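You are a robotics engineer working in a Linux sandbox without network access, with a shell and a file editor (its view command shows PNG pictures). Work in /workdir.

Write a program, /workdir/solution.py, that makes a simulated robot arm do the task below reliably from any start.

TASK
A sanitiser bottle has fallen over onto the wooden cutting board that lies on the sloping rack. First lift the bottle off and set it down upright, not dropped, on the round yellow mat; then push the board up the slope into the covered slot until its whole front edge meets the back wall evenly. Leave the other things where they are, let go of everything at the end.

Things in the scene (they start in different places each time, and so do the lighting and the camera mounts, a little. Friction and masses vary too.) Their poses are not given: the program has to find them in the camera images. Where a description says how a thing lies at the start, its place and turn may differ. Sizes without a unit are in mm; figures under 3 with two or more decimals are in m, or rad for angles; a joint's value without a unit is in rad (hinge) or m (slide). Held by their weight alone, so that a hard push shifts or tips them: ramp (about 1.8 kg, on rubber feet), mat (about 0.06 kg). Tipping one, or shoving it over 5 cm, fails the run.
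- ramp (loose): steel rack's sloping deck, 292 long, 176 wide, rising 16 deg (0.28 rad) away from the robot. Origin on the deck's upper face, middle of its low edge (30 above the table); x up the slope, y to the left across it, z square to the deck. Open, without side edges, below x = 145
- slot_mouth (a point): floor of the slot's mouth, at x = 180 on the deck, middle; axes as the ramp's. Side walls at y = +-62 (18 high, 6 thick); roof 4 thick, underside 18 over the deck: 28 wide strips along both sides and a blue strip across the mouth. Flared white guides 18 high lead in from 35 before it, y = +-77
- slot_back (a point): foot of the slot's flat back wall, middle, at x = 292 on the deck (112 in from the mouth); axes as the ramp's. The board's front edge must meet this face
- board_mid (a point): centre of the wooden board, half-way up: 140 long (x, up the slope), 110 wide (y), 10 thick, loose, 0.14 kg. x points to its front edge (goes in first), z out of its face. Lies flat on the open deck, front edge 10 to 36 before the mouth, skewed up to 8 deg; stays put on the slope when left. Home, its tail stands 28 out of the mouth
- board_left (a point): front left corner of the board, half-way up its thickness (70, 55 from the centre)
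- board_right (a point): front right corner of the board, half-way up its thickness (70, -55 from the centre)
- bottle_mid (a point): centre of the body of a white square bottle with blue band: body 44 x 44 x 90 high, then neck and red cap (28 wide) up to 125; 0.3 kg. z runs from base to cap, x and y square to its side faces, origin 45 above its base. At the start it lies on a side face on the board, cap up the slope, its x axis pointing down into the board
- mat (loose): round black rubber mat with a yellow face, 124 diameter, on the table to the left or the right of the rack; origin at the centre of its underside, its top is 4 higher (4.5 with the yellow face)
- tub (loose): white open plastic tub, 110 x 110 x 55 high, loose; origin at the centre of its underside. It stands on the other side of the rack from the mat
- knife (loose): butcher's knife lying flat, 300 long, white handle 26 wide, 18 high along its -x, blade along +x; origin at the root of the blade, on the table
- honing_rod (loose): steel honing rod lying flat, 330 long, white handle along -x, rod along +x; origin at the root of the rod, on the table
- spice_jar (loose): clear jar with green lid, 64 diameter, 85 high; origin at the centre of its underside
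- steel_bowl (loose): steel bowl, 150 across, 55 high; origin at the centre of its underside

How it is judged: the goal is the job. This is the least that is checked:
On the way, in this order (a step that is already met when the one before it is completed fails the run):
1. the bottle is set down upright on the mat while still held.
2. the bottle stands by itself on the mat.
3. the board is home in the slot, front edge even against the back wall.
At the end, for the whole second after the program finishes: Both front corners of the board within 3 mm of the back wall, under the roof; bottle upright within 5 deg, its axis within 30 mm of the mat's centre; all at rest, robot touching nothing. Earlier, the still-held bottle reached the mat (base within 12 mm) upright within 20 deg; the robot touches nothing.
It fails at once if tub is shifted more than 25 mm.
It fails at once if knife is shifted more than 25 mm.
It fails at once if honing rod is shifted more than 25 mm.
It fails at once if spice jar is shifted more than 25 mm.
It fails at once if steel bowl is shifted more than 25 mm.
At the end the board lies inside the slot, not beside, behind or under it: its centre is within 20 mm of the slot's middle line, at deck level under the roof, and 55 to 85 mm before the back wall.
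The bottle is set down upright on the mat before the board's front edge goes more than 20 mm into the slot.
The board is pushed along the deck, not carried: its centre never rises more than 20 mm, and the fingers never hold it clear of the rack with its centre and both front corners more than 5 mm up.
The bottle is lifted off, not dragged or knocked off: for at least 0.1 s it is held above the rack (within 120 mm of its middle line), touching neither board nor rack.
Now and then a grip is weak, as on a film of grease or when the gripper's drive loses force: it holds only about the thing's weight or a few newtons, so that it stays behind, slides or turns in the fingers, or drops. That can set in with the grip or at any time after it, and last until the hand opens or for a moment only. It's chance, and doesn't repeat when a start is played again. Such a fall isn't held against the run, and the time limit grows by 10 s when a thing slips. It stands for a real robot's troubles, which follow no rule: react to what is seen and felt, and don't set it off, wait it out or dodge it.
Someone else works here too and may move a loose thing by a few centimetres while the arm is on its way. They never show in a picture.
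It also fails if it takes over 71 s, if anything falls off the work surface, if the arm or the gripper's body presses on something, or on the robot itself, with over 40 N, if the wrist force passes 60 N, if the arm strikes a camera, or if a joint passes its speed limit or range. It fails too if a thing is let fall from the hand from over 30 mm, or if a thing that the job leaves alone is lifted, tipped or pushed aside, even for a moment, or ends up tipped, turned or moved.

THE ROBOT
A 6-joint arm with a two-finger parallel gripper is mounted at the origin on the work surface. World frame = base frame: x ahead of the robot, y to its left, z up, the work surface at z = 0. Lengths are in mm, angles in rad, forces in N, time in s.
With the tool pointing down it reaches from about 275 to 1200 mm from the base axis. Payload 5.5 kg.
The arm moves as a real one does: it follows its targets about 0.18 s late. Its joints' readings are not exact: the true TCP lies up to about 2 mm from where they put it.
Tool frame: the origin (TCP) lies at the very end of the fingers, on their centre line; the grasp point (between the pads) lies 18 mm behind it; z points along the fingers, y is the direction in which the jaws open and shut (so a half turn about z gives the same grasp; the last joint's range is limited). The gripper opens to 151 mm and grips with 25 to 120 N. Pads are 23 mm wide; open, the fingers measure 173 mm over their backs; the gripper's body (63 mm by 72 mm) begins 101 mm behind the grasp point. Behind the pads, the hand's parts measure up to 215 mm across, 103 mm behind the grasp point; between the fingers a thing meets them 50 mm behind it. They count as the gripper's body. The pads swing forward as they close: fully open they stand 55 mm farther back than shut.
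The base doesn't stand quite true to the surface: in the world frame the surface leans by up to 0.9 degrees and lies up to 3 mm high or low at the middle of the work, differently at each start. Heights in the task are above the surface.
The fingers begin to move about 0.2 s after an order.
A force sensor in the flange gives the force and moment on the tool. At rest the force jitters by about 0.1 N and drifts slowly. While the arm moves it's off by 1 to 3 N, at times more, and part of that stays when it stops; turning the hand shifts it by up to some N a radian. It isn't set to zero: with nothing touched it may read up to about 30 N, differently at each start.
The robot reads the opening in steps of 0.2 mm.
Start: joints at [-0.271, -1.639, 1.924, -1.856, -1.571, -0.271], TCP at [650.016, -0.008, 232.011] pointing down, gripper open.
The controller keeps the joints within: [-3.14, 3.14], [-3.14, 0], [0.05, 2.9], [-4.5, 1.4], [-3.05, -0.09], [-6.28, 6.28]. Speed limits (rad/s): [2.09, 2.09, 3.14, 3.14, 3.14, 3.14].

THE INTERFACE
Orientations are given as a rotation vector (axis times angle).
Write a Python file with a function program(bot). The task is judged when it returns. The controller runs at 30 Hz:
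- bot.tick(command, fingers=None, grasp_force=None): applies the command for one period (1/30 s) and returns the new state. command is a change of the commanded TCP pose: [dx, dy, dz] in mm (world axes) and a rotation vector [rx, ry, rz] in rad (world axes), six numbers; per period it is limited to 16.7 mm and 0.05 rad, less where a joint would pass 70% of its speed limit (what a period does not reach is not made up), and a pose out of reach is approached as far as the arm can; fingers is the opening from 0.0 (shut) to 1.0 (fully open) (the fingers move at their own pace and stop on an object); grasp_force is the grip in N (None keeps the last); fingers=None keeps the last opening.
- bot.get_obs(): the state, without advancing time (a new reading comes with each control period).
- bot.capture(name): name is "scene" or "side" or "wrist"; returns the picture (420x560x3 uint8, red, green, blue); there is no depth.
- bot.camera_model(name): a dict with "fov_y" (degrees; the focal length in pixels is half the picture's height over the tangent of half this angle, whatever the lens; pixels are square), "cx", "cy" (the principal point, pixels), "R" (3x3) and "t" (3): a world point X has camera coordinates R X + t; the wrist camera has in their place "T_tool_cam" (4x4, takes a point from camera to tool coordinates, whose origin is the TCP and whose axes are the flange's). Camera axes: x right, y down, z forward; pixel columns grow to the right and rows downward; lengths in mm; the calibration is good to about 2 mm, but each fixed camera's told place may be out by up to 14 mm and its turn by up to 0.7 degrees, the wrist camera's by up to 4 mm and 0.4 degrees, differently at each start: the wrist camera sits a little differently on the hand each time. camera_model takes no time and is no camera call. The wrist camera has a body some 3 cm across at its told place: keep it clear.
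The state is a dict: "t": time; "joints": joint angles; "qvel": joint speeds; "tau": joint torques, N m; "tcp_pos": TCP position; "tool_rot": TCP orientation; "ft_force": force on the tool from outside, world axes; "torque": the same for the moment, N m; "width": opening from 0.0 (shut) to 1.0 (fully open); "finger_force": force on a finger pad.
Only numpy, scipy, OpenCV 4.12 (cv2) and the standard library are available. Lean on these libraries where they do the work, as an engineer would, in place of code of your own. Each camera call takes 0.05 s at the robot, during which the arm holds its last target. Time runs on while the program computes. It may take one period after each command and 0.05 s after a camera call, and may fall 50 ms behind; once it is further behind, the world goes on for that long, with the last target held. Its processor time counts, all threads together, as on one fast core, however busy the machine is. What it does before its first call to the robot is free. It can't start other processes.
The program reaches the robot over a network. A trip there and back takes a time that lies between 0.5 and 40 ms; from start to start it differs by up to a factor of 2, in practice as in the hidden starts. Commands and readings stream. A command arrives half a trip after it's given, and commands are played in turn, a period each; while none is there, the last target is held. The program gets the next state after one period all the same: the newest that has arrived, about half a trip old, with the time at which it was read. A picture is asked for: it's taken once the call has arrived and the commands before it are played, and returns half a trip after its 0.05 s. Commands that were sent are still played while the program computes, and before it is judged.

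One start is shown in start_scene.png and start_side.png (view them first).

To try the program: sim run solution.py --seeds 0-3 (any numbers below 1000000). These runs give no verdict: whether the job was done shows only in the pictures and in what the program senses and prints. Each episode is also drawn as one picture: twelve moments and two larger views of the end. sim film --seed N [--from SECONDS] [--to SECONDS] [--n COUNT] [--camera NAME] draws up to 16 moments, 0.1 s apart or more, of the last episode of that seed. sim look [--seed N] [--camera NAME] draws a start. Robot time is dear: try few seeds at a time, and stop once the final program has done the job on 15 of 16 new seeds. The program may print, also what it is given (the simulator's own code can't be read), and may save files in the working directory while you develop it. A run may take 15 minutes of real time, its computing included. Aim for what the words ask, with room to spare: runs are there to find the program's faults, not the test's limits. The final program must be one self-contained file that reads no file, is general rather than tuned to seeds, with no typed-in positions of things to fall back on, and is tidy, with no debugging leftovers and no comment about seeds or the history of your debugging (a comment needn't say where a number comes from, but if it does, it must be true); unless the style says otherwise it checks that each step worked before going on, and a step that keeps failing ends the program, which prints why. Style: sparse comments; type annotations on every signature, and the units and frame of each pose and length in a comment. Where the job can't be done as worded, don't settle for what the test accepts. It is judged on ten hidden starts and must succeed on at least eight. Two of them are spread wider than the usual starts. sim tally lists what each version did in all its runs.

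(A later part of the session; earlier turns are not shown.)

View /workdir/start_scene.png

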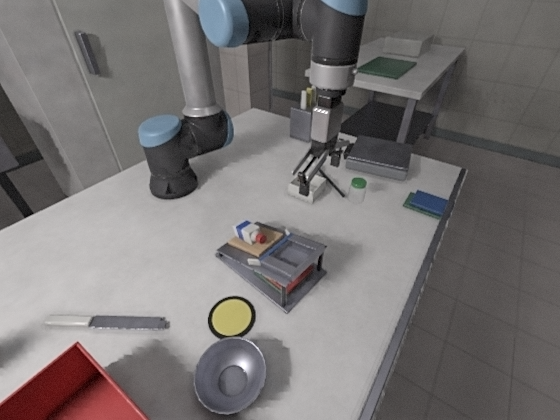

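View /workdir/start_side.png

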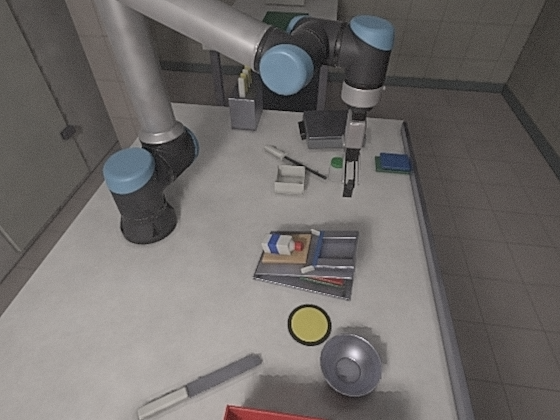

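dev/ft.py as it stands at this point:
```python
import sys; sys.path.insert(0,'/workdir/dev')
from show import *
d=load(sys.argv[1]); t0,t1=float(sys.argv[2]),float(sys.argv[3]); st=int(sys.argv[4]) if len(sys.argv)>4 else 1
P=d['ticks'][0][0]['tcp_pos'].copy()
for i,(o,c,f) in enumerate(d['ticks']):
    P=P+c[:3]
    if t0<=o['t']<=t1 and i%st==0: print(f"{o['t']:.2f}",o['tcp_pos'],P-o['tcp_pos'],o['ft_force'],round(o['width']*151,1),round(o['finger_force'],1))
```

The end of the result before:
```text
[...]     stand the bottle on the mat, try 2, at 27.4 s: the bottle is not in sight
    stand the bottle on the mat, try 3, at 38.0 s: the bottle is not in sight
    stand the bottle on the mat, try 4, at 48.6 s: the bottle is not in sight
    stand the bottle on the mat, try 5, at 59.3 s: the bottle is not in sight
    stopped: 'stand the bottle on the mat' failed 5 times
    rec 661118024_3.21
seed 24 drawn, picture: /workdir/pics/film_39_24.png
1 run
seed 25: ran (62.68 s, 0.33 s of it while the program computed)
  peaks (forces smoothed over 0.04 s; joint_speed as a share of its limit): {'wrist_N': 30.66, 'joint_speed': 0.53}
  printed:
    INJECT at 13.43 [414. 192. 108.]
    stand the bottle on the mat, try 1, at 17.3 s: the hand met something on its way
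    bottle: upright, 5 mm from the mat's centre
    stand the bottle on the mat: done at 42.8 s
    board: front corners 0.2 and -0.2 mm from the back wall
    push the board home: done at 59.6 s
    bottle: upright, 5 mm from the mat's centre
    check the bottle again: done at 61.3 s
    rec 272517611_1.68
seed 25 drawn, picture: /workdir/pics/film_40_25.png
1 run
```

```bash
cd /workdir; python3 dev/show.py 6611 12 28; cp dev/m.png dev/m1.png; python3 dev/show.py 2725 12 43 | grep -v -E "side|scene"; python3 dev/ft.py 2725 13.3 16.5 3
```

View /workdir/dev/m1.png

View /workdir/dev/m.png

```text
14 wrist 17.9 strip 0.0 [ 415.27 -101.44   -1.28] -0.3
15 wrist 19.3 strip 0.0 [ 415.27 -101.44   -1.28] -0.3
16 wrist 21.0 strip 1.0 [ 415.29 -101.47   -1.78] -0.2
17 wrist 22.4 strip 1.0 [ 415.29 -101.47   -1.78] -0.2
18 wrist 24.8 strip 0.0 [ 415.29 -101.47   -1.78] -0.2
19 wrist 26.2 strip 0.0 [ 415.29 -101.47   -1.78] -0.2
14 wrist 14.5 bottle 0.0 [423.66 204.07  57.49] [-0.44  0.33  0.83] [-26.47  -1.46  49.18] [ 0.25 -0.   -0.97]
14 wrist 14.5 cap 0.0 [401.57 220.96 115.12] -37.2
15 wrist 19.4 strip 0.0 [444.59 -53.32  -0.24] 5.8
15 wrist 19.4 bottle 0.0 [386.32 273.21  56.28] [ 0.1  -0.48  0.87] [ 19.49  12.21 160.96] [ 0.1   0.48 -0.87]
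16 wrist 20.8 strip 0.0 [444.59 -53.32  -0.24] 5.8
16 wrist 20.8 bottle 0.0 [386.32 273.21  56.28] [ 0.1  -0.48  0.87] [  19.52 -127.72  160.97] [ 0.1   0.48 -0.87]
17 wrist 22.3 bottle 0.91 [394.33 237.59  48.06] [0.02 0.01 1.  ] [ 28.    12.52 208.07] [ 0.02 -0.49 -0.87]
18 wrist 23.4 bottle 0.91 [394.33 237.59  48.06] [0.02 0.01 1.  ] [ 28.    20.81 201.58] [ 0.02 -0.72 -0.69]
19 wrist 26.7 bottle 0.84 [395.77 233.35  46.86] [ 0.01 -0.01  1.  ] [-6.18 -2.01 58.92] [ 0.74 -0.02 -0.67]
20 wrist 27.7 bottle 0.45 [397.12 233.7   47.76] [-0.   -0.02  1.  ] [-2.42  1.2  15.02] [ 0.74 -0.02 -0.67]
20 wrist 27.7 cap 1.0 [396.26 233.01  47.63] 135.7
21 wrist 29.4 bottle 0.0 [395.2  231.34  48.34] [ 0. -0.  1.] [-2.33 -2.02 -9.5 ] [ 0.74 -0.   -0.67]
21 wrist 29.4 cap 1.0 [394.95 231.43  48.24] 135.7
22 wrist 30.3 bottle 0.56 [394.99 231.18  70.05] [ 0. -0.  1.] [-2.39 -2.14 -9.6 ] [ 0.75 -0.   -0.67]
22 wrist 30.3 cap 1.0 [394.75 231.36  70.06] 135.7
25 wrist 33.0 bottle 0.94 [401.08 220.31 114.97] [0. 0. 1.] [-2.34 -2.25 -9.92] [ 0.74  0.   -0.67]
28 wrist 34.6 bottle 0.94 [401.11 221.04  57.09] [ 0.   -0.01  1.  ] [-1.96 -2.35 -9.93] [ 0.74  0.   -0.67]
31 wrist 37.5 bottle 0.94 [401.18 220.96  49.03] [ 0.   -0.01  1.  ] [ -1.97  -2.31 -10.02] [ 0.74  0.   -0.67]
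32 wrist 39.5 cap 1.0 [403.   219.65  48.97] 84.6
33 wrist 42.8 cap 0.96 [403.83 225.44  48.94] 84.6
33 wrist 42.8 mat 0.98 [402.18 220.23   0.37] 0.0
13.36 [415.75 186.89 107.09] [-4.49 15.85  2.11] [  0.61 -13.71  -2.23] 43.1 41.2
13.46 [413.23 194.67 107.71] [-3.64 13.18  1.8 ] [  0.97 -13.32  -2.  ] 43.1 41.2
13.56 [411.17 201.28 108.29] [-2.76 10.2   1.44] [  0.44 -13.92  -1.52] 43.1 41.2
13.66 [409.55 206.53 108.75] [-1.79  6.97  1.11] [  1.14 -13.73  -1.58] 43.1 41.2
13.76 [408.61 210.36 109.37] [-0.98  3.54  0.51] [  0.82 -13.75   0.66] 45.9 0.0
13.86 [408.21 212.68 109.89] [-0.58  1.21 -0.01] [ -0.41 -13.82   1.  ] 45.9 1.7
13.96 [407.8  213.51 109.85] [-0.17  0.39  0.03] [  1.17 -13.38   0.71] 42.2 0.3
14.06 [407.77 213.82 109.96] [-0.14  0.07 -0.08] [  2.76 -11.26   4.89] 27.0 39.1
14.16 [407.86 214.06 110.12] [-0.23 -0.17 -0.24] [  1.89 -11.99   1.67] 26.9 39.0
14.26 [407.85 214.09 110.13] [-0.22 -0.19 -0.25] [  2.03 -11.9    1.54] 26.9 39.0
14.36 [407.84 214.1  110.13] [-0.21 -0.2  -0.25] [  1.94 -12.06   1.34] 26.9 39.1
14.61 [407.84 214.1  110.13] [-0.21 -0.21 -1.19] [  1.65 -12.13   1.45] 26.9 39.1
14.71 [407.92 214.13 109.99] [-0.29 -0.23 -5.4 ] [  1.56 -12.36   4.84] 26.9 39.1
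14.81 [408.74 214.38 109.22] [-1.6  -0.72 -3.94] [  1.54 -11.02  21.4 ] 26.9 39.2
14.91 [410.04 215.04 108.59] [-3.4  -1.62  1.67] [ 4.23 -8.16 29.76] 26.9 38.4
15.01 [408.52 214.66 109.36] [-1.87 -1.25  0.89] [ 4.5  -9.7   5.33] 26.7 39.6
15.11 [407.08 213.81 109.57] [-0.44 -0.39  0.69] [  2.05 -13.51  -0.99] 26.5 39.3
15.21 [406.55 213.44 109.7 ] [ 0.09 -0.02  0.56] [  1.49 -13.8   -2.03] 26.5 39.2
15.31 [406.45 213.36 109.85] [0.19 0.06 0.41] [  1.76 -13.53  -1.86] 26.5 39.2
15.41 [406.43 213.34 109.91] [0.21 0.08 0.35] [  1.78 -13.37  -1.87] 26.5 39.3
15.51 [406.42 213.34 109.93] [0.22 0.08 0.33] [  1.36 -13.71  -1.95] 26.5 39.3
15.61 [406.57 213.37 110.14] [0.08 0.05 0.12] [  3.15 -13.69  -0.1 ] 35.5 1.1
15.71 [406.66 213.44 110.26] [-0.01 -0.02 -0.01] [  1.04 -13.39   0.94] 51.5 0.0
15.81 [406.65 213.41 110.26] [-0.  0. -0.] [  1.02 -13.27   0.97] 67.0 0.0
15.91 [406.65 213.42 110.26] [-0. -0. -0.] [  1.73 -13.6    0.77] 68.0 0.0
16.01 [406.64 213.42 110.26] [ 0. -0. -0.] [  1.36 -13.45   0.88] 68.0 0.0
16.11 [406.63 213.42 110.27] [-2.74  2.08  3.11] [  1.38 -13.64   0.72] 68.0 0.0
16.21 [405.72 214.   111.13] [-9.06  6.95 10.44] [  2.07 -14.08   0.27] 68.0 0.0
16.31 [402.08 216.69 115.06] [-15.54  11.89  17.97] [  1.77 -13.93  -0.27] 68.0 0.0
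16.41 [395.3  222.04 122.73] [-20.19  15.17  23.25] [  1.87 -14.9    0.36] 68.0 0.0
```

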